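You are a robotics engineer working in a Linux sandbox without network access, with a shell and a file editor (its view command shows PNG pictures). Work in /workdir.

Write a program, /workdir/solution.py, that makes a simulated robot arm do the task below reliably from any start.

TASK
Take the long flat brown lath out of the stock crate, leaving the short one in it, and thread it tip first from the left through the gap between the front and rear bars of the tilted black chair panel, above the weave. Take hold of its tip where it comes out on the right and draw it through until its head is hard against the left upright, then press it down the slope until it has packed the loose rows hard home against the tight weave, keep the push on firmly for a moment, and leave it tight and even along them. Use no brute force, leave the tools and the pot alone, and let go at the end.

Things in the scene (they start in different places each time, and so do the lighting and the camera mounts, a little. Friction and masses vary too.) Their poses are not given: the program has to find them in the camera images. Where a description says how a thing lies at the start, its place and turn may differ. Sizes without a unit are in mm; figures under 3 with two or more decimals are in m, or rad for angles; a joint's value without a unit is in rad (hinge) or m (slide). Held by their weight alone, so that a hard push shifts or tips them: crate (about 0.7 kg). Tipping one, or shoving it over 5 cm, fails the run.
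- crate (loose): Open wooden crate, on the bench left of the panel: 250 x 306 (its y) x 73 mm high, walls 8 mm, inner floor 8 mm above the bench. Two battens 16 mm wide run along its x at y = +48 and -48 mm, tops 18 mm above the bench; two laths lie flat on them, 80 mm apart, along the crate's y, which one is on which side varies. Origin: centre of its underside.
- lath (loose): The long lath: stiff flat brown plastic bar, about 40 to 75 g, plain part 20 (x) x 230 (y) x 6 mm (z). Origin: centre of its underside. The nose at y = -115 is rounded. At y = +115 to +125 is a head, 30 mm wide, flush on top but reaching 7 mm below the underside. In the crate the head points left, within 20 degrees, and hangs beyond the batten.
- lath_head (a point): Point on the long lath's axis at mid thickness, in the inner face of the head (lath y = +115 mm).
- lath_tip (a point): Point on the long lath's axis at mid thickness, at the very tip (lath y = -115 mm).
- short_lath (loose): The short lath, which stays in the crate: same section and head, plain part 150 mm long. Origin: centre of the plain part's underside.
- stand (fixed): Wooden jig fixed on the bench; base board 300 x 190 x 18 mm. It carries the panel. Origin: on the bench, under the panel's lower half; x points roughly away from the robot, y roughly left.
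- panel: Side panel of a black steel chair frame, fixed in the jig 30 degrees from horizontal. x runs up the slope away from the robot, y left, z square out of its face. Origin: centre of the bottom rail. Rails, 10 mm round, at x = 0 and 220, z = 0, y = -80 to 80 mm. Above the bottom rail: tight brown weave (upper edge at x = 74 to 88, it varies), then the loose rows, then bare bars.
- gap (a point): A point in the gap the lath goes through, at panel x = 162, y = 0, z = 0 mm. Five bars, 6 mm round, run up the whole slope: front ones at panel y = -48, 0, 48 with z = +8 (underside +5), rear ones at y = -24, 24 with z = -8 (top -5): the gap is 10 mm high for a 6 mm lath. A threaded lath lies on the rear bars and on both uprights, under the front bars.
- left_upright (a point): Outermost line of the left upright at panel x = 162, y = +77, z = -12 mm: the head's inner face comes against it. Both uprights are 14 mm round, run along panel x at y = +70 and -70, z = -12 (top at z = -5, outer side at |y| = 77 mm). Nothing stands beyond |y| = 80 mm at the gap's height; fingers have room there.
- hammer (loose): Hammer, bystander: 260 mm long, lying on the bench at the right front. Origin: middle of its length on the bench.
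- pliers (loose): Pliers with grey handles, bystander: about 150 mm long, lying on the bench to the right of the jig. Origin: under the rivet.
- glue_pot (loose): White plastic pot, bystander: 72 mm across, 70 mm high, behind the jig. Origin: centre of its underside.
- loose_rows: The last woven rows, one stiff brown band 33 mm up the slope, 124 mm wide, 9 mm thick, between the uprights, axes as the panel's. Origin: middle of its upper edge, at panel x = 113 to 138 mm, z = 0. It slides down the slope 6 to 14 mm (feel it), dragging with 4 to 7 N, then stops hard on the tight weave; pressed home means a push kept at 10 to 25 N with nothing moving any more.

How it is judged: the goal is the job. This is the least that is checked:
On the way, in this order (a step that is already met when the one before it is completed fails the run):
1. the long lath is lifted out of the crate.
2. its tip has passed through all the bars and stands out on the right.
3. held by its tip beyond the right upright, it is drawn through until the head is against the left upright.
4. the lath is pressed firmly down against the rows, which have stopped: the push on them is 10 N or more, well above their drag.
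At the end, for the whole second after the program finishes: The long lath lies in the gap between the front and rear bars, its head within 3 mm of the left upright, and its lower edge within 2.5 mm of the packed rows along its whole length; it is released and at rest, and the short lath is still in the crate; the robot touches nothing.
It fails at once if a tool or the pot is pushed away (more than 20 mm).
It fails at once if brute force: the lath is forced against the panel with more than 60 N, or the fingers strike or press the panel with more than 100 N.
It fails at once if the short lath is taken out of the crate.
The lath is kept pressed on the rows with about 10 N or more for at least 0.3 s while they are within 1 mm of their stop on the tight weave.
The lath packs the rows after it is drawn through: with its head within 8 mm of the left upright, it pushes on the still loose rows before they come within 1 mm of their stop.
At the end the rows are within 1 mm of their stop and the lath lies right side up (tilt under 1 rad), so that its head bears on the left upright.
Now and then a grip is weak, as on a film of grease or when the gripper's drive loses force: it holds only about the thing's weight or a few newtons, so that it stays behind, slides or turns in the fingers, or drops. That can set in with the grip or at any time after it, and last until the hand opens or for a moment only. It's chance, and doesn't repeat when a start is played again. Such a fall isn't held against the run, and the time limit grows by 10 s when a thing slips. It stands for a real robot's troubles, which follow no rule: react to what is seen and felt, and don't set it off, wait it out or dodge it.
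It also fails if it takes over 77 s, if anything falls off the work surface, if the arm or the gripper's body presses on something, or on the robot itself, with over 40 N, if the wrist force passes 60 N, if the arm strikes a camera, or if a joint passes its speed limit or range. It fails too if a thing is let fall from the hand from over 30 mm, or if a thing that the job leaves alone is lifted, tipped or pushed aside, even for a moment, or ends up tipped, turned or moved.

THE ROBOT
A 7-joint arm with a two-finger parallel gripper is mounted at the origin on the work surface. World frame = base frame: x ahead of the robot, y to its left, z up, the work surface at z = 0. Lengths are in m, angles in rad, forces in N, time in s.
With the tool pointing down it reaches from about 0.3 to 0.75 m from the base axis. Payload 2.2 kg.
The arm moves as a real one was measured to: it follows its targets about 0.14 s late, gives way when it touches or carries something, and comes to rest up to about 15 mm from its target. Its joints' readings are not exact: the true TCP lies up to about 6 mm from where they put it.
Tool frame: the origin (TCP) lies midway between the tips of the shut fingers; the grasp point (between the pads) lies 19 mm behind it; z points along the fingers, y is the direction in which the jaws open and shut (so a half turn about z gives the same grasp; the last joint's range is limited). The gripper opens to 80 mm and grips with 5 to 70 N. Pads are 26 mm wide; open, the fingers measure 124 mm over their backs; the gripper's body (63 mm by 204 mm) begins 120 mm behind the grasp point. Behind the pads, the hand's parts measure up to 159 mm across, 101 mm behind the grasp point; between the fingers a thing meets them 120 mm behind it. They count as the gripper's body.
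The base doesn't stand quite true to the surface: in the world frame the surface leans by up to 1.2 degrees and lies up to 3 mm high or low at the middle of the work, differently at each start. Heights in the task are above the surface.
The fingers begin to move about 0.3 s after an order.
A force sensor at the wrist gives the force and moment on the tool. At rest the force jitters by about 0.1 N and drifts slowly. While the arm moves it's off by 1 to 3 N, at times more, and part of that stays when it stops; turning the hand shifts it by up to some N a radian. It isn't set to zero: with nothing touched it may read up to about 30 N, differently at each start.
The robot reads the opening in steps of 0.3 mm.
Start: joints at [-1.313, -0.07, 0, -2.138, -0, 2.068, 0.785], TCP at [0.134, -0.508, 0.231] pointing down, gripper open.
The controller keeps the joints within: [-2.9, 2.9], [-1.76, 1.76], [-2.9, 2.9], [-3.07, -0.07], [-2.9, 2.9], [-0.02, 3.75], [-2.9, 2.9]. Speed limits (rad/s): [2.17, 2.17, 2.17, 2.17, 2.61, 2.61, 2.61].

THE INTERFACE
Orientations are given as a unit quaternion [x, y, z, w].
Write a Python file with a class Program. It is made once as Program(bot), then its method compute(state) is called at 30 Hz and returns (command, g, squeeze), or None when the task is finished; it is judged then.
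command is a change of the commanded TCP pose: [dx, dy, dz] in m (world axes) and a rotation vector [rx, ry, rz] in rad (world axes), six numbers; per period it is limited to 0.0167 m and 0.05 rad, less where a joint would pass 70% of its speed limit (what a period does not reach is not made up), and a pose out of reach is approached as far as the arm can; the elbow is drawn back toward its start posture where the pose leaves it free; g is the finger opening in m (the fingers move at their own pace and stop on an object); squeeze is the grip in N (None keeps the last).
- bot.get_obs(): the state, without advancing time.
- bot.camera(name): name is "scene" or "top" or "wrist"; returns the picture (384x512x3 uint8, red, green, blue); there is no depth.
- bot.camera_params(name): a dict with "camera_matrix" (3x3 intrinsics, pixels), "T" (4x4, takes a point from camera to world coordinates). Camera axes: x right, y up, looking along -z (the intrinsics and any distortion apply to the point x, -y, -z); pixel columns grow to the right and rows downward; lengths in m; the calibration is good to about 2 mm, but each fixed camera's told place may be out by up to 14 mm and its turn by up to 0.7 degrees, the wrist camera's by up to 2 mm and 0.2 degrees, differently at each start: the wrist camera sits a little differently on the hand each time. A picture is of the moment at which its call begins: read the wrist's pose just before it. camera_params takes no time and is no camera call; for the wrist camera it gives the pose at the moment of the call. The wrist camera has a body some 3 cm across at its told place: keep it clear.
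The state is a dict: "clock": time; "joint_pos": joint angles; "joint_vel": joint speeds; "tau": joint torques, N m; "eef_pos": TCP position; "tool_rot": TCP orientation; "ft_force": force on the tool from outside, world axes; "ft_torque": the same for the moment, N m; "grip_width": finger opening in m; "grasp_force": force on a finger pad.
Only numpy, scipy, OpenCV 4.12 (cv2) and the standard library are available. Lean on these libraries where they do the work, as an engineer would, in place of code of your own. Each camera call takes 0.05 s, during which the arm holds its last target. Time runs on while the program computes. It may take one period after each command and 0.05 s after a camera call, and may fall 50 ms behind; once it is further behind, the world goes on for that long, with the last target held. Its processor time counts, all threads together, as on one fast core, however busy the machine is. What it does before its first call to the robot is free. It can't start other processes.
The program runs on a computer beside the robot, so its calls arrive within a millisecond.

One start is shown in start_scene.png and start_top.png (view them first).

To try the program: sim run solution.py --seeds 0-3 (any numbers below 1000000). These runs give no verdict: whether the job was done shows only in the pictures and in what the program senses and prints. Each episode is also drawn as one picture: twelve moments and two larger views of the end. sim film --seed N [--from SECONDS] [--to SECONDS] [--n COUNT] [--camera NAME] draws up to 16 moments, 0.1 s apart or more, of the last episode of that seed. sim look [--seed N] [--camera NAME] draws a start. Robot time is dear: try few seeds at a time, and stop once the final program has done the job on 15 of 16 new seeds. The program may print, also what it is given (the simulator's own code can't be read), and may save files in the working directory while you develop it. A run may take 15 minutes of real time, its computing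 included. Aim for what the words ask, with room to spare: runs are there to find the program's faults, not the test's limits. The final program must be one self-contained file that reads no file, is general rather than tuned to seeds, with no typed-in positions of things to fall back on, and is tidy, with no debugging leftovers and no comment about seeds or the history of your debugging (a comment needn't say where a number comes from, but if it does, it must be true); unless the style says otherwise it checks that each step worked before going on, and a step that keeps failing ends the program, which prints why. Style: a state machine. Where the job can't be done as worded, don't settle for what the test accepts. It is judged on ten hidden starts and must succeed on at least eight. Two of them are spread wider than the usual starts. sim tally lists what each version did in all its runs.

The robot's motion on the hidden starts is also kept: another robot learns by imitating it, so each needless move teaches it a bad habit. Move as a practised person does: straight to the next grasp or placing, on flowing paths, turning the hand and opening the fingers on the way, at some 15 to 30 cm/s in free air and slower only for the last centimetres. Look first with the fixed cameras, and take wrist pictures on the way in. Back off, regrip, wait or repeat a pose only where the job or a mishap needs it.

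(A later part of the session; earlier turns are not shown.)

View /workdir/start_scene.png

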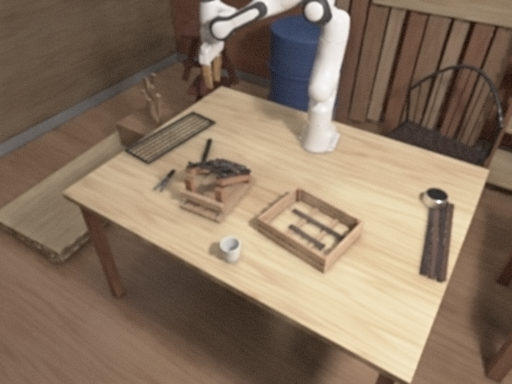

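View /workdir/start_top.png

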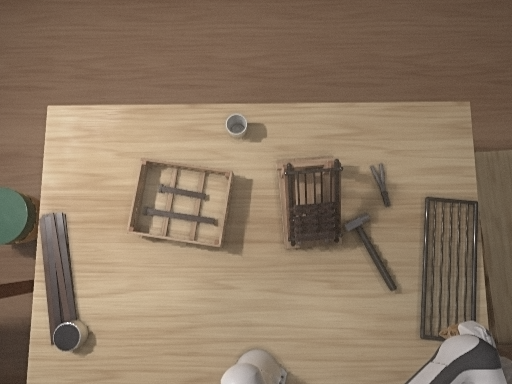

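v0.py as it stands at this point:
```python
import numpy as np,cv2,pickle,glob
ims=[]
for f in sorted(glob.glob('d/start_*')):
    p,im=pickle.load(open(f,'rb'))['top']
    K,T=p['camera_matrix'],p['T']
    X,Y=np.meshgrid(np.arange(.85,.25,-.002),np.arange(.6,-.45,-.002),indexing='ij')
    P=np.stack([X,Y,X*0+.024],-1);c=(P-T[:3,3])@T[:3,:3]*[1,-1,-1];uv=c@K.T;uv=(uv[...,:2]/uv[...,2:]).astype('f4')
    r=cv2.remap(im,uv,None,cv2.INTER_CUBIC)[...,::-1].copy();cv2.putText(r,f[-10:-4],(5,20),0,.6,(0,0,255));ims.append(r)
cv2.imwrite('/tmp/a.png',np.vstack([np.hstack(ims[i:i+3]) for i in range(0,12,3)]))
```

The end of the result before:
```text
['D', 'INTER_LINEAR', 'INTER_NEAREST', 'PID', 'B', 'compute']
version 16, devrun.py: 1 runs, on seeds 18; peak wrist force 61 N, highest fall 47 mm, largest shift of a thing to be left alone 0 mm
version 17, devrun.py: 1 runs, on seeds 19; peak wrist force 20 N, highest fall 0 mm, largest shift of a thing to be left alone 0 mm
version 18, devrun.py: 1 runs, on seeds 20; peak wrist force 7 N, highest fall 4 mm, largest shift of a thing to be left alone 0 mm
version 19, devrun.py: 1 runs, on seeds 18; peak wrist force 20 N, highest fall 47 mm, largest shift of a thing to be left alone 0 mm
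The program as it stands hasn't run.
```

```bash
cd /workdir && sim run solution.py --seeds 100-103 > f_100.txt; cat f_100.txt
```

```text
seed 100: ran (23.95 s)
  peaks (forces smoothed over 0.04 s; joint_speed as a share of its limit): {'wrist_N': 20.54, 'joint_speed': 0.49}
  printed:
      0.0 s  survey
      0.1 s  reach_lath
      5.8 s  take_lath
      6.5 s  carry
      8.6 s  thread
     11.8 s  cross_over
     14.0 s  take_threaded
     14.7 s  draw
     16.5 s  reach_edge
     18.4 s  press
     21.3 s  withdraw
     22.6 s  head -0.6 mm from the upright, rows moved 9.0 mm, skew 0.1 degrees
     22.6 s  done
seed 101: ran (23.98 s)
  peaks (forces smoothed over 0.04 s; joint_speed as a share of its limit): {'wrist_N': 19.83, 'joint_speed': 0.58}
  printed:
      0.0 s  survey
      0.1 s  reach_lath
      5.8 s  take_lath
      6.6 s  carry
      8.7 s  thread
     11.9 s  cross_over
     14.3 s  take_threaded
     15.0 s  draw
     16.6 s  reach_edge
     18.6 s  press
     21.4 s  withdraw
     22.6 s  head 1.1 mm from the upright, rows moved 8.1 mm, skew 0.1 degrees
     22.6 s  done
seed 102: ran (28.4 s)
  peaks (forces smoothed over 0.04 s; joint_speed as a share of its limit): {'wrist_N': 20.2, 'joint_speed': 0.39}
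  printed:
      0.0 s  survey
      0.1 s  reach_lath
      5.7 s  take_lath
      6.4 s  carry
      8.5 s  thread
     11.6 s  cross_over
     13.8 s  take_threaded
     14.5 s  draw
     15.9 s  the head did not come home
     15.9 s  withdraw
     17.1 s  head 34.4 mm from the upright, rows moved -5.7 mm, skew -0.0 degrees
     17.1 s  come_down
     18.3 s  take_threaded
     19.1 s  draw
     20.6 s  reach_edge
     22.6 s  press
     25.8 s  withdraw
     27.1 s  head -0.6 mm from the upright, rows moved 6.1 mm, skew -0.0 degrees
     27.1 s  done
seed 103: ran (23.32 s)
  peaks (forces smoothed over 0.04 s; joint_speed as a share of its limit): {'wrist_N': 19.9, 'joint_speed': 0.44}
  printed:
      0.0 s  survey
      0.1 s  reach_lath
      5.9 s  take_lath
      6.6 s  carry
      8.7 s  thread
     11.9 s  cross_over
     14.0 s  take_threaded
     14.8 s  draw
     16.3 s  reach_edge
     18.2 s  press
     20.7 s  withdraw
     22.0 s  head 0.1 mm from the upright, rows moved 5.0 mm, skew 0.0 degrees
     22.0 s  done
seed 100 drawn, picture: /workdir/pics/film_47_100.png
seed 101 drawn, picture: /workdir/pics/film_47_101.png
seed 102 drawn, picture: /workdir/pics/film_47_102.png
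seed 103 drawn, picture: /workdir/pics/film_47_103.png
4 run
```

View /workdir/pics/film_47_103.png

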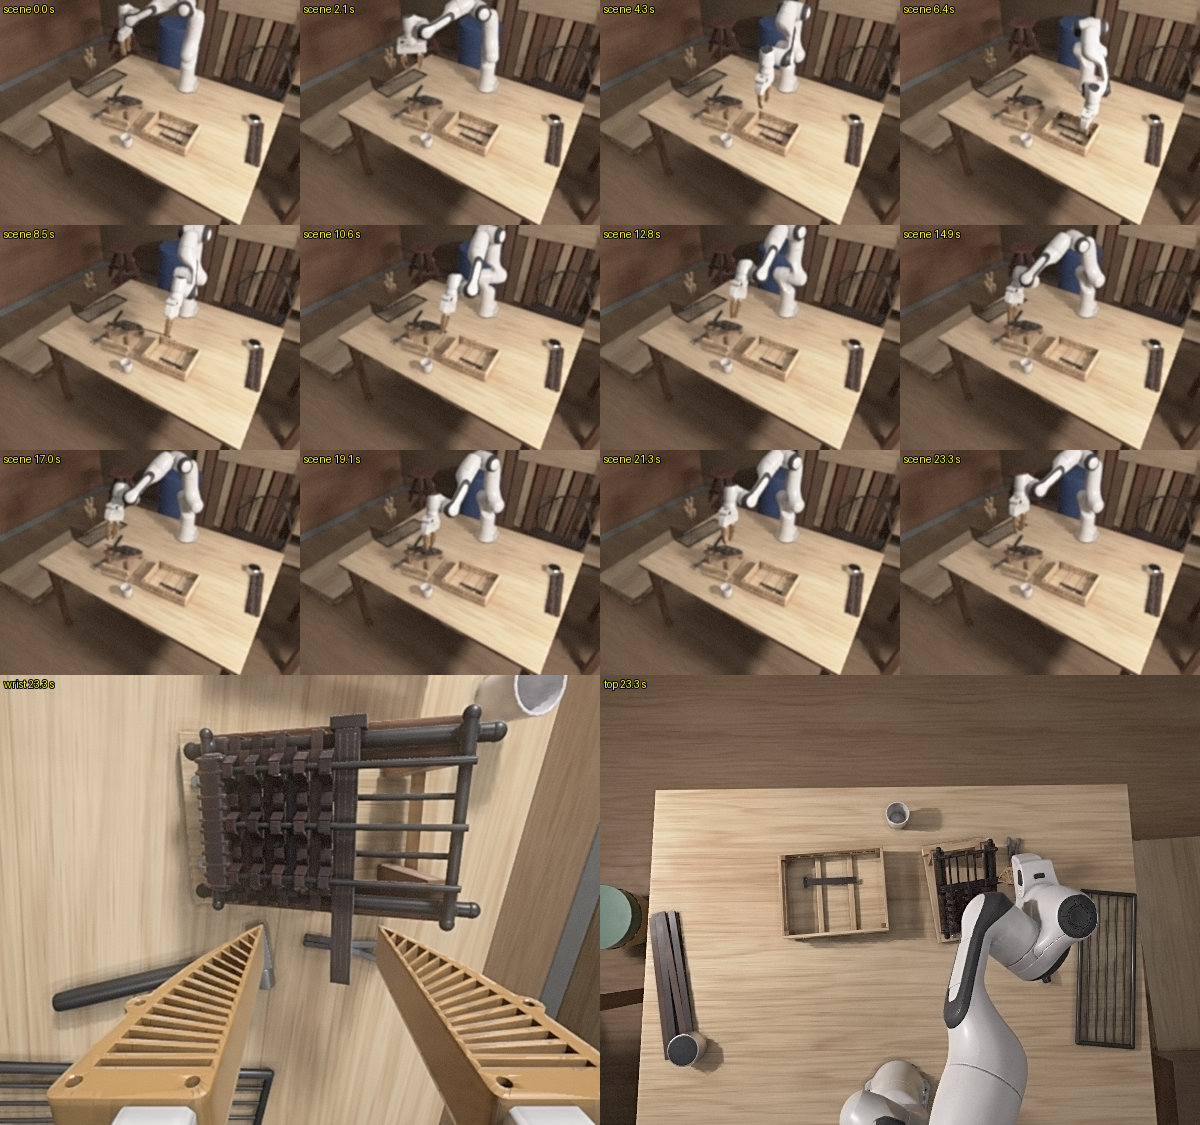

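```bash
cd /workdir && c(){ grep -v "printed" $1 | awk '/^ +[0-9.]+ s  [a-z_]+$/{printf " %s@%s",$3,$1;next} {print "\n"$0}' | grep -v '^$'; }; sim run solution.py --seeds 104-107 > f_104.txt; c f_104.txt
```

```text
seed 104: ran (23.78 s)
  peaks (forces smoothed over 0.04 s; joint_speed as a share of its limit): {'wrist_N': 19.34, 'joint_speed': 0.52}
 survey@0.0 reach_lath@0.1 take_lath@5.7 carry@6.4 thread@8.5 cross_over@11.7 take_threaded@13.9 draw@14.6 reach_edge@16.3 press@18.3 withdraw@21.2
     22.4 s  head -0.5 mm from the upright, rows moved 7.5 mm, skew -0.0 degrees
 done@22.4
seed 105: ran (23.85 s)
  peaks (forces smoothed over 0.04 s; joint_speed as a share of its limit): {'wrist_N': 19.36, 'joint_speed': 0.42}
 survey@0.0 reach_lath@0.1 take_lath@5.7 carry@6.5 thread@8.5 cross_over@11.7 take_threaded@13.8 draw@14.6 reach_edge@16.2 press@18.2 withdraw@21.2
     22.5 s  head 0.2 mm from the upright, rows moved 9.0 mm, skew -0.1 degrees
 done@22.5
seed 106: ran (23.92 s)
  peaks (forces smoothed over 0.04 s; joint_speed as a share of its limit): {'wrist_N': 20.37, 'joint_speed': 0.46}
 survey@0.0 reach_lath@0.1 take_lath@5.9 carry@6.6 thread@8.7 cross_over@11.9 take_threaded@14.0 draw@14.8 reach_edge@16.5 press@18.4 withdraw@21.3
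     22.6 s  head 0.3 mm from the upright, rows moved 8.2 mm, skew -0.0 degrees
 done@22.6
seed 107: ran (23.35 s)
  peaks (forces smoothed over 0.04 s; joint_speed as a share of its limit): {'wrist_N': 19.43, 'joint_speed': 0.52}
 survey@0.0 reach_lath@0.1 take_lath@5.8 carry@6.6 thread@8.6 cross_over@11.8 take_threaded@14.1 draw@14.8 reach_edge@16.3 press@18.3 withdraw@20.7
     22.0 s  head 0.3 mm from the upright, rows moved 7.7 mm, skew 0.0 degrees
 done@22.0
seed 104 drawn, picture: /workdir/pics/film_51_104.png
seed 105 drawn, picture: /workdir/pics/film_51_105.png
seed 106 drawn, picture: /workdir/pics/film_51_106.png
seed 107 drawn, picture: /workdir/pics/film_51_107.png
4 run
```

```bash
cd /workdir && c(){ grep -v "printed" $1 | awk '/^ +[0-9.]+ s  [a-z_]+$/{printf " %s@%s",$3,$1;next} {print "\n"$0}' | grep -v '^$'; }; sim run solution.py --seeds 108-111 > f_108.txt; c f_108.txt
```

```text
seed 108: ran (23.93 s)
  peaks (forces smoothed over 0.04 s; joint_speed as a share of its limit): {'wrist_N': 19.57, 'joint_speed': 0.42}
 survey@0.0 reach_lath@0.1 take_lath@6.0 carry@6.8 thread@8.9 cross_over@12.1 take_threaded@14.2 draw@15.0 reach_edge@16.6 press@18.5 withdraw@21.3
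     22.6 s  head -0.2 mm from the upright, rows moved 7.4 mm, skew -0.0 degrees
 done@22.6
seed 109: ran (23.78 s)
  peaks (forces smoothed over 0.04 s; joint_speed as a share of its limit): {'wrist_N': 19.69, 'joint_speed': 0.43}
 survey@0.0 reach_lath@0.1 take_lath@5.9 carry@6.6 thread@8.5 cross_over@11.7 take_threaded@13.9 draw@14.6 reach_edge@16.3 press@18.2 withdraw@21.2
     22.4 s  head -1.5 mm from the upright, rows moved 5.2 mm, skew -0.0 degrees
 done@22.4
seed 110: ran (23.52 s)
  peaks (forces smoothed over 0.04 s; joint_speed as a share of its limit): {'wrist_N': 19.86, 'joint_speed': 0.57}
 survey@0.0 reach_lath@0.1 take_lath@5.8 carry@6.5 thread@8.7 cross_over@11.8 take_threaded@14.1 draw@14.9 reach_edge@16.3 press@18.2 withdraw@20.9
     22.2 s  head 1.0 mm from the upright, rows moved 10.8 mm, skew 0.0 degrees
 done@22.2
seed 111: ran (23.77 s)
  peaks (forces smoothed over 0.04 s; joint_speed as a share of its limit): {'wrist_N': 19.93, 'joint_speed': 0.44}
 survey@0.0 reach_lath@0.1 take_lath@6.2 carry@6.9 thread@9.0 cross_over@12.2 take_threaded@14.3 draw@15.1 reach_edge@16.6 press@18.6 withdraw@21.1
     22.4 s  head -0.0 mm from the upright, rows moved 9.8 mm, skew 0.0 degrees
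 done@22.4
seed 108 drawn, picture: /workdir/pics/film_55_108.png
seed 109 drawn, picture: /workdir/pics/film_55_109.png
seed 110 drawn, picture: /workdir/pics/film_55_110.png
seed 111 drawn, picture: /workdir/pics/film_55_111.png
4 run
```

```bash
cd /workdir && c(){ grep -v "printed" $1 | awk '/^ +[0-9.]+ s  [a-z_]+$/{printf " %s@%s",$3,$1;next} {print "\n"$0}' | grep -v '^$'; }; sim run solution.py --seeds 112-115 > f_112.txt; c f_112.txt; sim tally
```

```text
seed 112: ran (23.85 s)
  peaks (forces smoothed over 0.04 s; joint_speed as a share of its limit): {'wrist_N': 19.6, 'joint_speed': 0.46}
 survey@0.0 reach_lath@0.1 take_lath@5.6 carry@6.3 thread@8.5 cross_over@11.7 take_threaded@13.9 draw@14.6 reach_edge@16.3 press@18.3 withdraw@21.2
     22.5 s  head -0.2 mm from the upright, rows moved 11.3 mm, skew 0.0 degrees
 done@22.5
seed 113: ran (23.92 s)
  peaks (forces smoothed over 0.04 s; joint_speed as a share of its limit): {'wrist_N': 20.33, 'joint_speed': 0.52}
 survey@0.0 reach_lath@0.1 take_lath@6.0 carry@6.8 thread@9.0 cross_over@12.1 take_threaded@14.5 draw@15.2 reach_edge@16.8 press@18.7 withdraw@21.3
     22.6 s  head 1.2 mm from the upright, rows moved 8.6 mm, skew 0.1 degrees
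 done@22.6
seed 114: ran (50.59 s, 0.16 s of it while the program computed)
  peaks (forces smoothed over 0.04 s; joint_speed as a share of its limit): {'wrist_N': 19.73, 'joint_speed': 0.46}
 survey@0.0 reach_lath@0.1 take_lath@7.2 carry@8.0 thread@10.1 back_off@10.4
     10.4 s  the tip stopped at y = 74 mm, the lath slid 4 mm
 thread@10.8 back_off@11.2
     11.2 s  the tip stopped at y = 84 mm, the lath slid 4 mm
 put_back@11.7 find_again@15.1 find_again@17.7 find_again@19.1 reach_lath@21.4 take_lath@24.7 carry@25.5
     25.6 s  the lath slipped or snagged
 put_back@25.6 find_again@26.4 reach_lath@29.2 take_lath@32.5 carry@33.3 thread@35.4 cross_over@38.6 take_threaded@40.8 draw@41.6 reach_edge@43.0 press@44.9 withdraw@48.0
     49.2 s  head 0.2 mm from the upright, rows moved 5.1 mm, skew 0.1 degrees
 done@49.2
seed 115: ran (28.83 s)
  peaks (forces smoothed over 0.04 s; joint_speed as a share of its limit): {'wrist_N': 20.11, 'joint_speed': 0.53}
 survey@0.0 reach_lath@0.1 find_again@5.4 reach_lath@8.0 take_lath@11.1 carry@11.8 thread@13.8 cross_over@17.0 take_threaded@19.2 draw@19.9 reach_edge@21.5 press@23.5 withdraw@26.2
     27.5 s  head 0.5 mm from the upright, rows moved 11.6 mm, skew 0.0 degrees
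 done@27.5
seed 112 drawn, picture: /workdir/pics/film_59_112.png
seed 113 drawn, picture: /workdir/pics/film_59_113.png
seed 114 drawn, picture: /workdir/pics/film_59_114.png
seed 115 drawn, picture: /workdir/pics/film_59_115.png
4 run
versions 1-8: 23 runs
version 9, devrun.py: 2 runs, on seeds 4-5; peak wrist force 20 N, highest fall 0 mm, largest shift of a thing to be left alone 0 mm
version 10, devrun.py: 6 runs, on seeds 6-11; peak wrist force 21 N, highest fall 0 mm, largest shift of a thing to be left alone 0 mm
version 11, devrun.py: 4 runs, on seeds 9,11-13; peak wrist force 20 N, highest fall 0 mm, largest shift of a thing to be left alone 0 mm
version 12, devrun.py: 1 runs, on seeds 14; peak wrist force 20 N, highest fall 23 mm, largest shift of a thing to be left alone 0 mm
version 13, devrun.py: 1 runs, on seeds 15; peak wrist force 32 N, highest fall 48 mm, largest shift of a thing to be left alone 0 mm
version 14, devrun.py: 1 runs, on seeds 16; peak wrist force 19 N, highest fall 0 mm, largest shift of a thing to be left alone 0 mm
version 15, devrun.py: 1 runs, on seeds 17; peak wrist force 19 N, highest fall 0 mm, largest shift of a thing to be left alone 0 mm
version 16, devrun.py: 1 runs, on seeds 18; peak wrist force 61 N, highest fall 47 mm, largest shift of a thing to be left alone 0 mm
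version 17, devrun.py: 1 runs, on seeds 19; peak wrist force 20 N, highest fall 0 mm, largest shift of a thing to be left alone 0 mm
version 18, devrun.py: 1 runs, on seeds 20; peak wrist force 7 N, highest fall 4 mm, largest shift of a thing to be left alone 0 mm
version 19, devrun.py: 1 runs, on seeds 18; peak wrist force 20 N, highest fall 47 mm, largest shift of a thing to be left alone 0 mm
version 20, solution.py as it stands: 16 runs, on seeds 100-115; peak wrist force 20 N, highest fall 0 mm, largest shift of a thing to be left alone 0 mm
```

View /workdir/pics/film_59_114.png

View /workdir/pics/film_59_115.png

```bash
cd /workdir && sim film --seed 114 --from 7 --to 19.5 --n 16 --camera wrist; sim film --seed 114 --from 19 --to 33 --n 16 --camera wrist; sim film --seed 115 --from 2 --to 11 --n 16 --camera wrist
```

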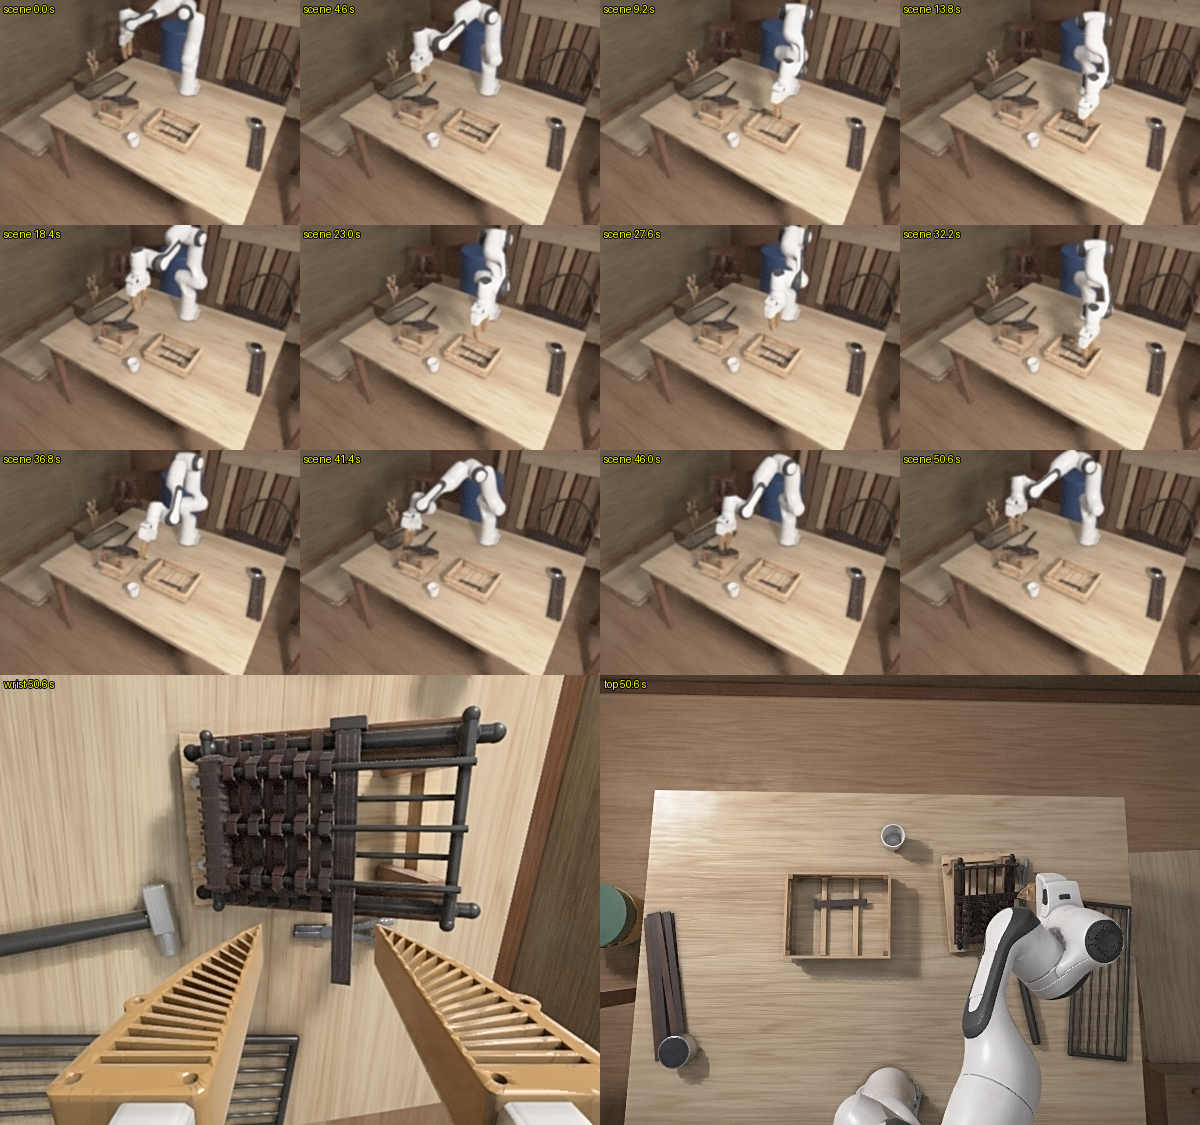

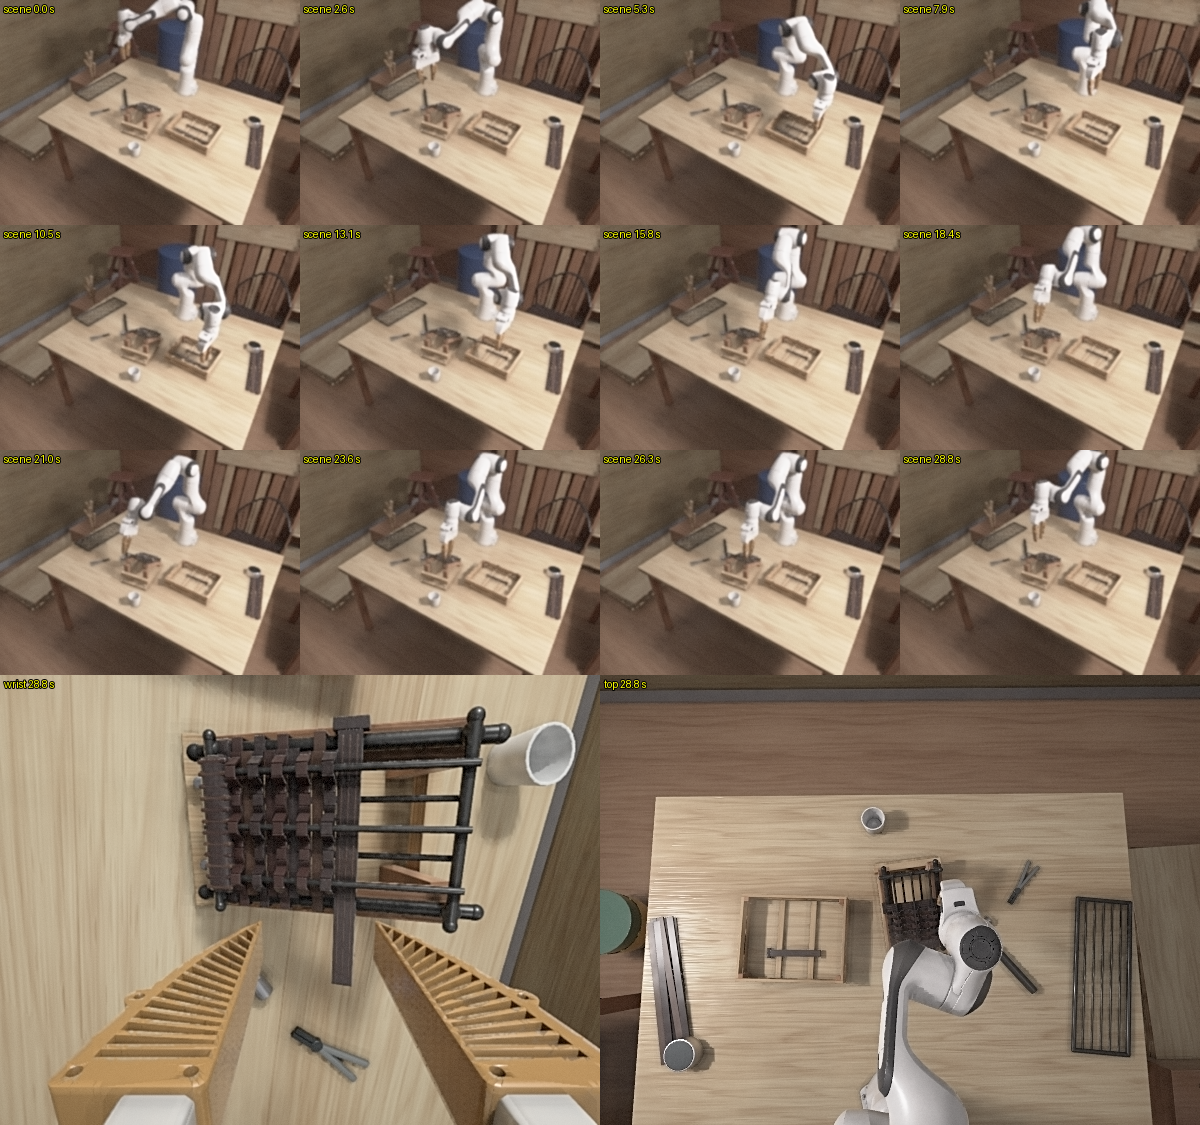

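```text
picture: /workdir/pics/part_3_114.png
picture: /workdir/pics/part_4_114.png
picture: /workdir/pics/part_5_115.png
```

View /workdir/pics/part_3_114.png

View /workdir/pics/part_4_114.png

View /workdir/pics/part_5_115.png

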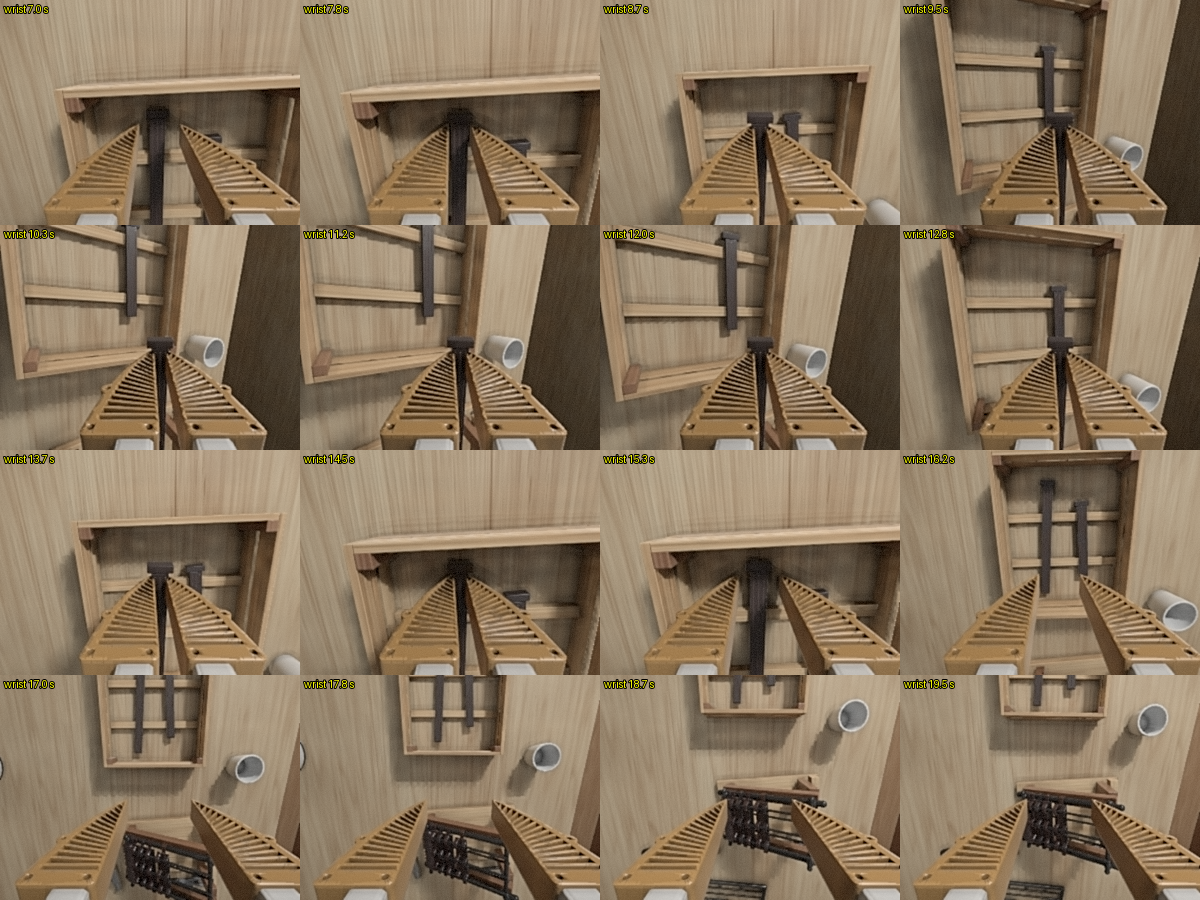

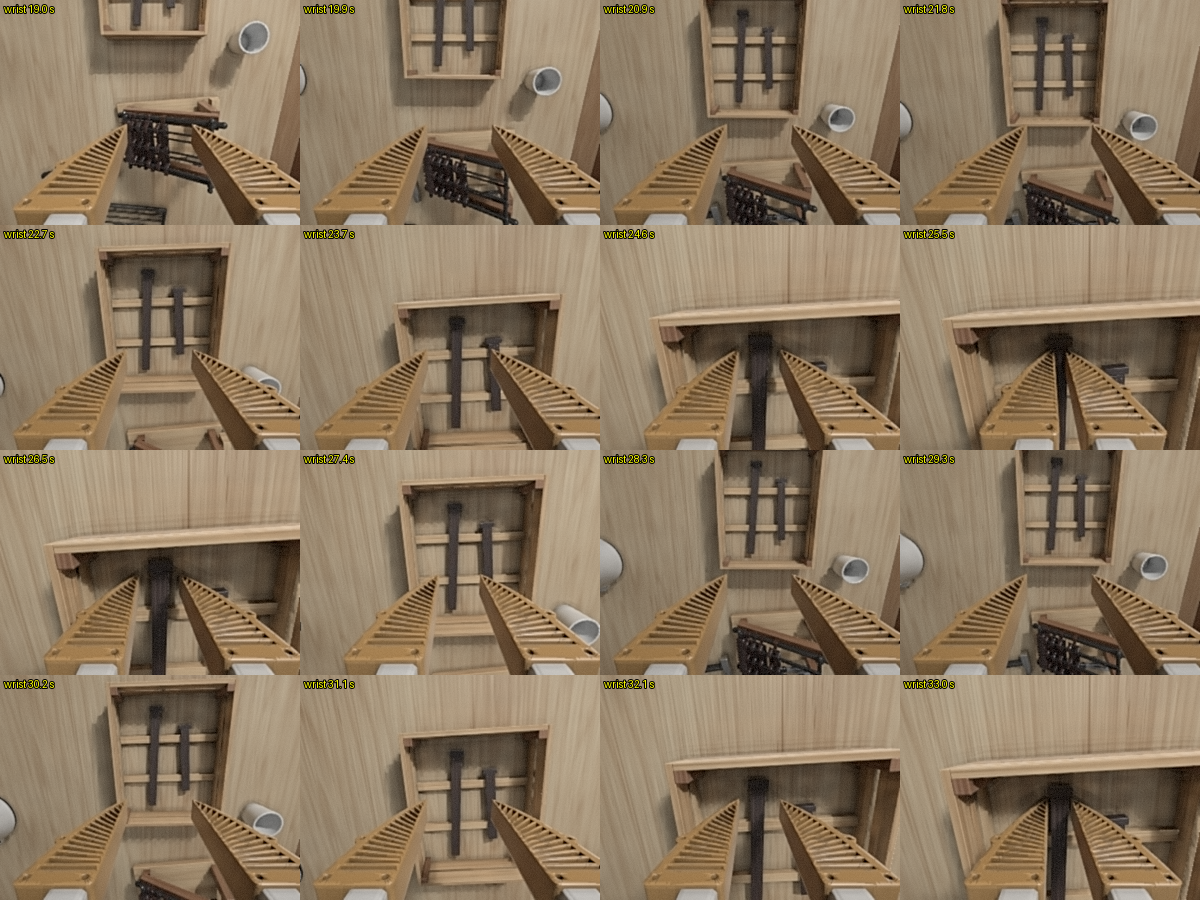

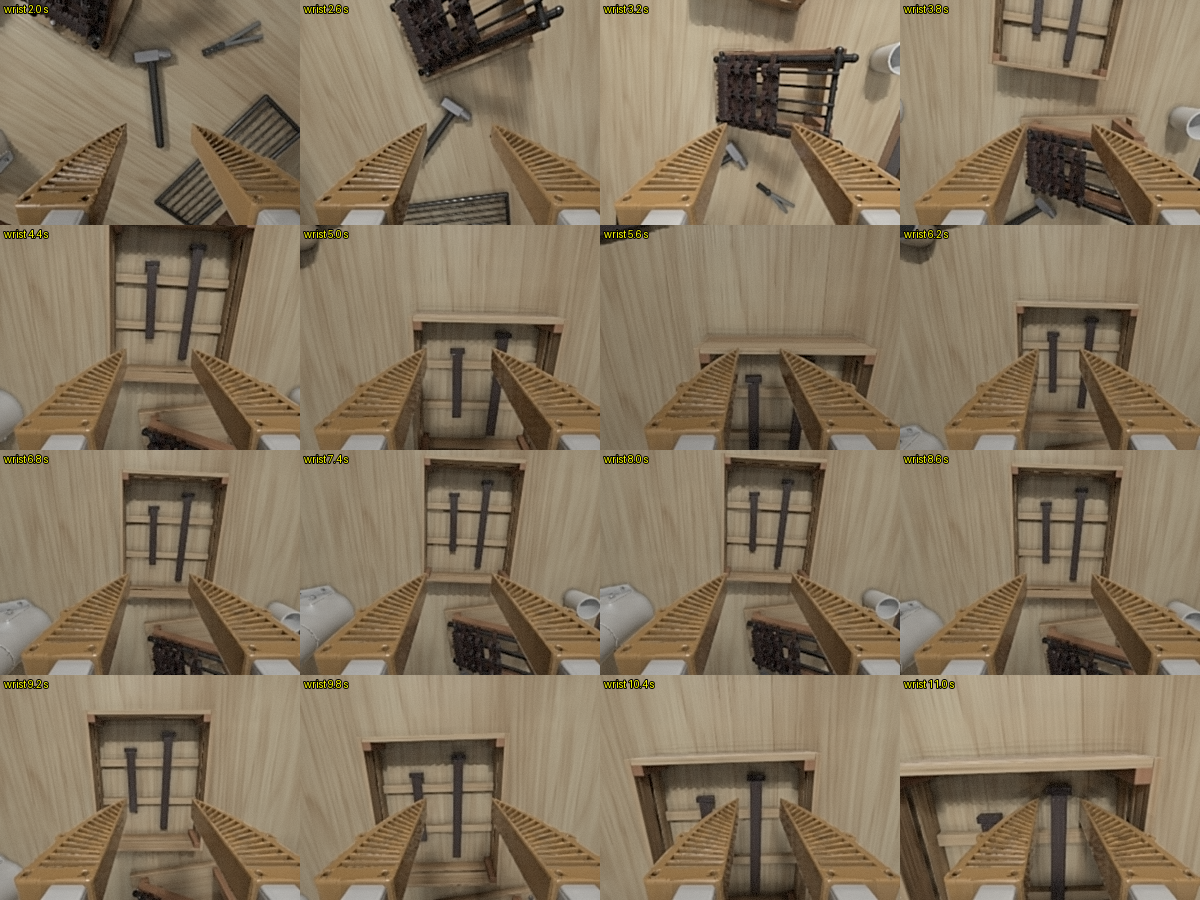

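```bash
cd /workdir && sim look --seed 115 --camera top; ls -t pics | head -3; ls d | wc -l; ls; sim look --help
```

```text
picture: /workdir/pics/look_7.png
look_7.png
part_5_115.png
part_4_114.png
45
build.py
d
dev.py
devrun.py
f1.py
f2.py
f3.py
f4.py
f5.py
f6.py
f_100.txt
f_104.txt
f_108.txt
f_112.txt
go.sh
last.txt
lg.py
p1.py
p2.py
p3.py
pics
probe.py
solution.py
start_scene.png
start_top.png
survey.py
t1.py
t2.py
t3.py
t4.py
t5.py
t6.py
t7.py
t8.py
v0.py
vis.py
w.py
usage: sim look [-h] [--seed SEED] [--camera CAMERA]

options:
  -h, --help       show this help message and exit
  --seed SEED
  --camera CAMERA
```

View /workdir/pics/look_7.png

```bash
cd /workdir && cat survey.py; ls d; python3 -c "
import cv2;print(cv2.imread('pics/look_7.png').shape)"
```

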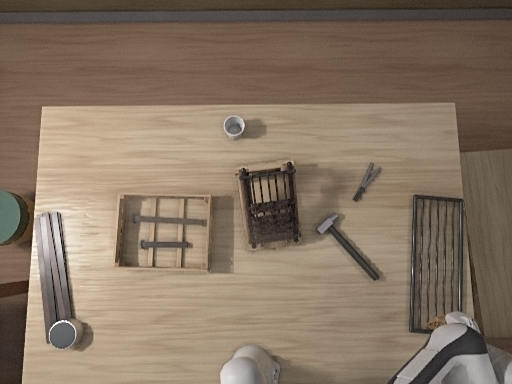

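```text
import numpy as np, cv2, pickle
from scipy.spatial.transform import Rotation as Ro
def hand(yaw,tilt):
    return Ro.from_euler('z',yaw)*Ro.from_euler('y',-tilt)*Ro.from_matrix([[0,1,0],[1,0,0],[0,0,-1]])
class Program:
    def __init__(s,bot):
        s.bot=bot;s.g=None;s.log=[];s.pics=[];s.w=.08;s.f=60
    def mv(s,p,R,T,hold=.6,pics=0):
        p0,R0=s.p.copy(),s.R;n=int(T*30);rv=(R*R0.inv()).as_rotvec();p=np.array(p)
        for i in range(1,n+1+int(hold*30)):
            u=min(1,i/n);u=u**3*(10-15*u+6*u*u)
            pn=p0+(p-p0)*u;Rn=Ro.from_rotvec(rv*u)*R0
            c=np.r_[pn-s.p,(Rn*s.R.inv()).as_rotvec()];s.p,s.R=pn,Rn
            if pics and i%pics==0: s.snap()
            yield c
        s.snap()
    def snap(s):
        o=s.bot.get_obs();p=s.bot.camera_params('wrist');s.pics.append((o,p,s.bot.camera('wrist')))
    def run(s):
        s.p=s.st['eef_pos'].copy();s.R=Ro.from_quat(s.st['tool_rot'])
        yield from s.mv([.45,-.25,.25],hand(-1.0,.3),2.5,pics=25)
        yield from s.mv([.50,-.22,.20],hand(0,.52),1.5)
        yield from s.mv([.50,-.14,.20],hand(0,.52),1)
        yield from s.mv([.50,-.2,.24],hand(0,0),1)
        yield from s.mv([.49,.2,.15],hand(0.11,0),2,pics=20)
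        s.w=.045
        yield from s.mv([.482,.29,.1],hand(0.11,0),1,1)
        for d in ([0,0,-.01],[0,0,.0],[0,-.01,0],[0,0,0],[.01,0,0],[0,0,0]):
            yield from s.mv(np.array([.482,.29,.1])+d,hand(0.11,0),1,.3)
        pickle.dump((s.log,s.pics),open('d/survey.pkl','wb'))
    def compute(s,st):
        s.st=st
        if s.g is None:s.g=s.run()
        c=next(s.g,None)
        s.log.append((st,s.p.copy(),s.R.as_quat()))
        return None if c is None else (c,s.w,s.f)
T0.npy
p_scene.png
p_top.png
p_wrist.png
run_03c7.pkl
run_0757.pkl
run_16aa.pkl
run_18ad.pkl
run_2227.pkl
run_29f5.pkl
run_30a8.pkl
run_4465.pkl
run_44e7.pkl
run_4754.pkl
run_5211.pkl
run_5344.pkl
run_5ae4.pkl
run_8634.pkl
run_87fc.pkl
run_8c5e.pkl
run_8d20.pkl
run_9bf5.pkl
run_9c71.pkl
run_9e7a.pkl
run_ac72.pkl
run_bd6d.pkl
run_cfcb.pkl
run_e07a.pkl
run_e31a.pkl
run_e3ff.pkl
run_e5f3.pkl
run_f3c7.pkl
start_09907c.pkl
start_0f4aa0.pkl
start_120cbc.pkl
start_3075f4.pkl
start_458b06.pkl
start_546be6.pkl
start_5d2899.pkl
start_73cd25.pkl
start_7d3ee2.pkl
start_92d1b8.pkl
start_94b042.pkl
start_f6112e.pkl
survey.pkl
(384, 512, 3)
```

```bash
cd /workdir && mkdir -p tops && time (for s in $(seq 100 115) $(seq 200 263); do f=$(sim look --seed $s --camera top | awk '{print $2}'); mv $f tops/$s.png; done); ls tops | wc -l
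cat > tt.py <<'EOF'
import pickle,glob,sys,time,numpy as np,cv2
exec(open('p1.py').read())
log,pics=pickle.load(open('d/run_e3ff.pkl','rb'))
P=[p for o,p,im,n in pics if n=='top'][0]
tiles=[]
for f in sorted(glob.glob('tops/*.png')):
    im=cv2.imread(f); v=View(P).take(im[...,::-1].copy())
    pan,ps=find_panel(v)
    t=time.process_time()
    T,s=find_lath(v,apply(pan,(0.08,0.42,0)),260,span(0.66,0.055))
    t=time.process_time()-t
    print(f,'%.2f %.2f'%(ps,s),(pan[:3,3]*1e3).round(),round(np.degrees(yaw_of(pan))),(T[:3,3]*1e3).round(),round(np.degrees(yaw_of(T))),'%.3f'%t)
    c=v.project(T[None,:3,3])[0].astype(int)
    big=cv2.resize(im,None,fx=1.5,fy=1.5)
    for q in v.project(apply(T,grid([0],(-115,125),6))): cv2.circle(big,tuple((q*1.5).astype(int)),2,(0,0,255),-1)
    t=cv2.getRectSubPix(big,(170,130),(float(c[0]*1.5),float(c[1]*1.5))); cv2.putText(t,f[5:8],(2,12),0,.45,(0,255,0));tiles.append(t)
while len(tiles)%10: tiles.append(tiles[0]*0)
cv2.imwrite('/tmp/a.png',np.vstack([np.hstack(tiles[i:i+10]) for i in range(0,len(tiles),10)]))
EOF
python3 tt.py
```

View /tmp/a.png

```text
80
tops/100.png 0.50 0.45 [461. -40.  79.] -15 [610. 337.  18.] 5 0.033
tops/101.png 0.70 0.68 [428. -96.  79.] -3 [528. 320.  18.] -5 0.031
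tops/102.png 0.55 0.54 [ 451. -141.   79.] -9 [542. 227.  18.] -2 0.030
tops/103.png 0.74 0.70 [ 458. -187.   79.] 6 [541. 212.  18.] 3 0.030
tops/104.png 0.71 0.70 [444. -56.  79.] -13 [555. 320.  18.] -5 0.025
tops/105.png 0.70 0.67 [479. -26.  79.] -1 [507. 298.  18.] 2 0.026
tops/106.png 0.74 0.68 [435. -78.  79.] -4 [578. 315.  18.] -13 0.026
tops/107.png 0.68 0.70 [ 422. -179.   79.] 2 [549. 188.  18.] 6 0.027
tops/108.png 0.76 0.69 [ 568. -135.   79.] -5 [573. 210.  18.] 8 0.026
tops/109.png 0.76 0.71 [ 485. -125.   79.] -5 [612. 206.  18.] -1 0.028
tops/110.png 0.71 0.70 [ 396. -103.   79.] -4 [485. 308.  18.] 0 0.026
tops/111.png 0.67 0.71 [ 470. -210.   79.] 0 [640. 187.  18.] 9 0.026
tops/112.png 0.70 0.67 [ 472. -120.   79.] -13 [503. 236.  18.] -4 0.027
tops/113.png 0.59 0.51 [ 430. -150.   79.] 5 [591. 275.  18.] -9 0.025
tops/114.png 0.62 0.62 [ 419. -225.   79.] 1 [472. 195.  18.] -5 0.026
tops/115.png 0.63 0.52 [412. -38.  79.] 5 [405. 360.  18.] -2 0.027
tops/200.png 0.65 0.63 [ 474. -112.   79.] -12 [608. 252.  18.] -9 0.025
tops/201.png 0.71 0.71 [ 461. -139.   79.] 2 [488. 266.  18.] 1 0.025
tops/202.png 0.71 0.61 [ 436. -199.   79.] 2 [559. 204.  18.] 7 0.026
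tops/203.png 0.71 0.64 [ 501. -131.   79.] -9 [518. 289.  18.] -5 0.024
tops/204.png 0.66 0.68 [536. -35.  79.] -9 [554. 311.  18.] -10 0.026
tops/205.png 0.74 0.67 [506. -68.  79.] -8 [516. 333.  18.] -9 0.025
tops/206.png 0.48 0.51 [ 443. -162.   79.] -8 [500. 202.  18.] 9 0.026
tops/207.png 0.68 0.60 [439. -66.  79.] 0 [525. 339.  18.] -6 0.027
tops/208.png 0.72 0.60 [ 485. -178.   79.] 1 [608. 211.  18.] 12 0.027
tops/209.png 0.57 0.52 [465. -54.  79.] -13 [566. 322.  18.] 6 0.027
tops/210.png 0.65 0.66 [ 502. -179.   79.] 2 [579. 206.  18.] 1 0.026
tops/211.png 0.78 0.67 [457.  25.  79.] -2 [508. 455.  18.] -4 0.027
tops/212.png 0.50 0.48 [ 410. -169.   79.] 4 [504. 234.  18.] 5 0.027
tops/213.png 0.53 0.52 [428. -19.  79.] -6 [464. 355.  18.] -10 0.026
tops/214.png 0.55 0.48 [ 514. -226.   79.] 4 [599. 213.  18.] -16 0.025
tops/215.png 0.71 0.71 [ 506. -144.   79.] -11 [555. 276.  18.] 1 0.026
tops/216.png 0.71 0.68 [ 568. -122.   79.] 0 [603. 263.  18.] -3 0.025
tops/217.png 0.65 0.67 [ 503. -122.   79.] 0 [605. 283.  18.] 4 0.027
tops/218.png 0.75 0.68 [448. -98.  79.] -2 [453. 282.  18.] -12 0.026
tops/219.png 0.44 0.57 [474. -58.  79.] -1 [495. 316.  18.] -10 0.027
tops/220.png 0.51 0.54 [ 478. -143.   79.] 9 [568. 310.  18.] 9 0.027
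tops/221.png 0.52 0.51 [ 504. -220.   79.] 0 [544. 224.  18.] -6 0.026
tops/222.png 0.49 0.47 [541. -66.  79.] 4 [631. 300.  18.] -5 0.027
tops/223.png 0.66 0.60 [517. -81.  79.] -9 [652. 295.  18.] 1 0.027
tops/224.png 0.56 0.47 [ 464. -132.   79.] -11 [601. 281.  18.] 11 0.028
tops/225.png 0.63 0.68 [ 395. -153.   79.] -11 [536. 243.  18.] -1 0.028
tops/226.png 0.52 0.52 [ 455. -112.   79.] 3 [587. 233.  18.] -13 0.028
tops/227.png 0.53 0.50 [ 447. -182.   79.] -8 [528. 180.  18.] 10 0.030
tops/228.png 0.56 0.60 [478. -63.  79.] -9 [623. 301.  18.] 6 0.029
tops/229.png 0.58 0.58 [453. -62.  79.] -7 [492. 284.  18.] -9 0.030
tops/230.png 0.75 0.61 [ 514. -148.   79.] 11 [571. 280.  18.] 6 0.030
tops/231.png 0.51 0.51 [ 404. -118.   79.] -4 [460. 223.  18.] -9 0.027
tops/232.png 0.71 0.62 [446. -93.  79.] -7 [554. 261.  18.] -2 0.026
tops/233.png 0.75 0.73 [ 389. -150.   79.] -3 [430. 246.  18.] -3 0.029
tops/234.png 0.70 0.66 [ 492. -173.   79.] -9 [608. 225.  18.] -8 0.029
tops/235.png 0.57 0.53 [ 360. -199.   79.] -11 [521. 179.  18.] -5 0.027
tops/236.png 0.71 0.60 [ 465. -188.   79.] 1 [576. 220.  18.] -2 0.030
tops/237.png 0.69 0.67 [ 458. -195.   79.] 5 [597. 209.  18.] -9 0.030
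tops/238.png 0.73 0.65 [ 489. -197.   79.] 0 [653. 169.  18.] -6 0.033
tops/239.png 0.75 0.62 [ 416. -165.   79.] -5 [527. 238.  18.] -15 0.029
tops/240.png 0.65 0.62 [ 514. -186.   79.] -7 [657. 214.  18.] 0 0.029
tops/241.png 0.76 0.68 [ 427. -119.   79.] -3 [463. 273.  18.] -1 0.029
tops/242.png 0.70 0.66 [ 501. -126.   79.] -13 [595. 210.  18.] -1 0.029
tops/243.png 0.69 0.65 [ 497. -189.   79.] 8 [615. 187.  18.] 6 0.027
tops/244.png 0.66 0.67 [472. -39.  79.] -1 [538. 346.  18.] -11 0.026
tops/245.png 0.51 0.48 [ 520. -171.   79.] -11 [662. 181.  18.] -9 0.029
tops/246.png 0.62 0.67 [ 485. -213.   79.] 1 [573. 156.  18.] 7 0.031
tops/247.png 0.64 0.62 [ 535. -193.   79.] -1 [645. 181.  18.] 4 0.031
tops/248.png 0.57 0.54 [498. -76.  79.] 4 [554. 287.  18.] 1 0.031
tops/249.png 0.53 0.51 [ 402. -122.   79.] -11 [435. 240.  18.] -5 0.027
tops/250.png 0.61 0.53 [419. -76.  79.] -10 [527. 304.  18.] -2 0.029
tops/251.png 0.71 0.66 [ 541. -174.   79.] -6 [599. 164.  18.] -9 0.027
tops/252.png 0.64 0.62 [ 499. -217.   79.] 1 [616. 176.  18.] -4 0.027
tops/253.png 0.57 0.59 [475. -76.  79.] 3 [583. 321.  18.] -6 0.027
tops/254.png 0.55 0.58 [ 396. -115.   79.] -12 [461. 242.  18.] 0 0.026
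tops/255.png 0.72 0.69 [ 411. -182.   79.] -2 [447. 215.  18.] 9 0.026
tops/256.png 0.76 0.68 [472. -63.  79.] -3 [550. 296.  18.] 11 0.028
tops/257.png 0.73 0.66 [ 434. -157.   79.] 6 [589. 215.  18.] -1 0.029
tops/258.png 0.71 0.61 [476.  -9.  79.] -14 [543. 353.  18.] -5 0.027
tops/259.png 0.75 0.65 [ 372. -206.   79.] 1 [479. 209.  18.] 2 0.027
tops/260.png 0.74 0.70 [ 503. -184.   79.] -10 [600. 147.  18.] 1 0.027
tops/261.png 0.49 0.45 [432.  -1.  79.] -10 [515. 370.  18.] 2 0.027
tops/262.png 0.55 0.48 [ 474. -138.   79.] 4 [609. 228.  18.] 1 0.026
tops/263.png 0.68 0.71 [468. -68.  79.] -3 [600. 349.  18.] -6 0.028

real	1m54.429s
user	0m2.537s
sys	0m0.888s
```

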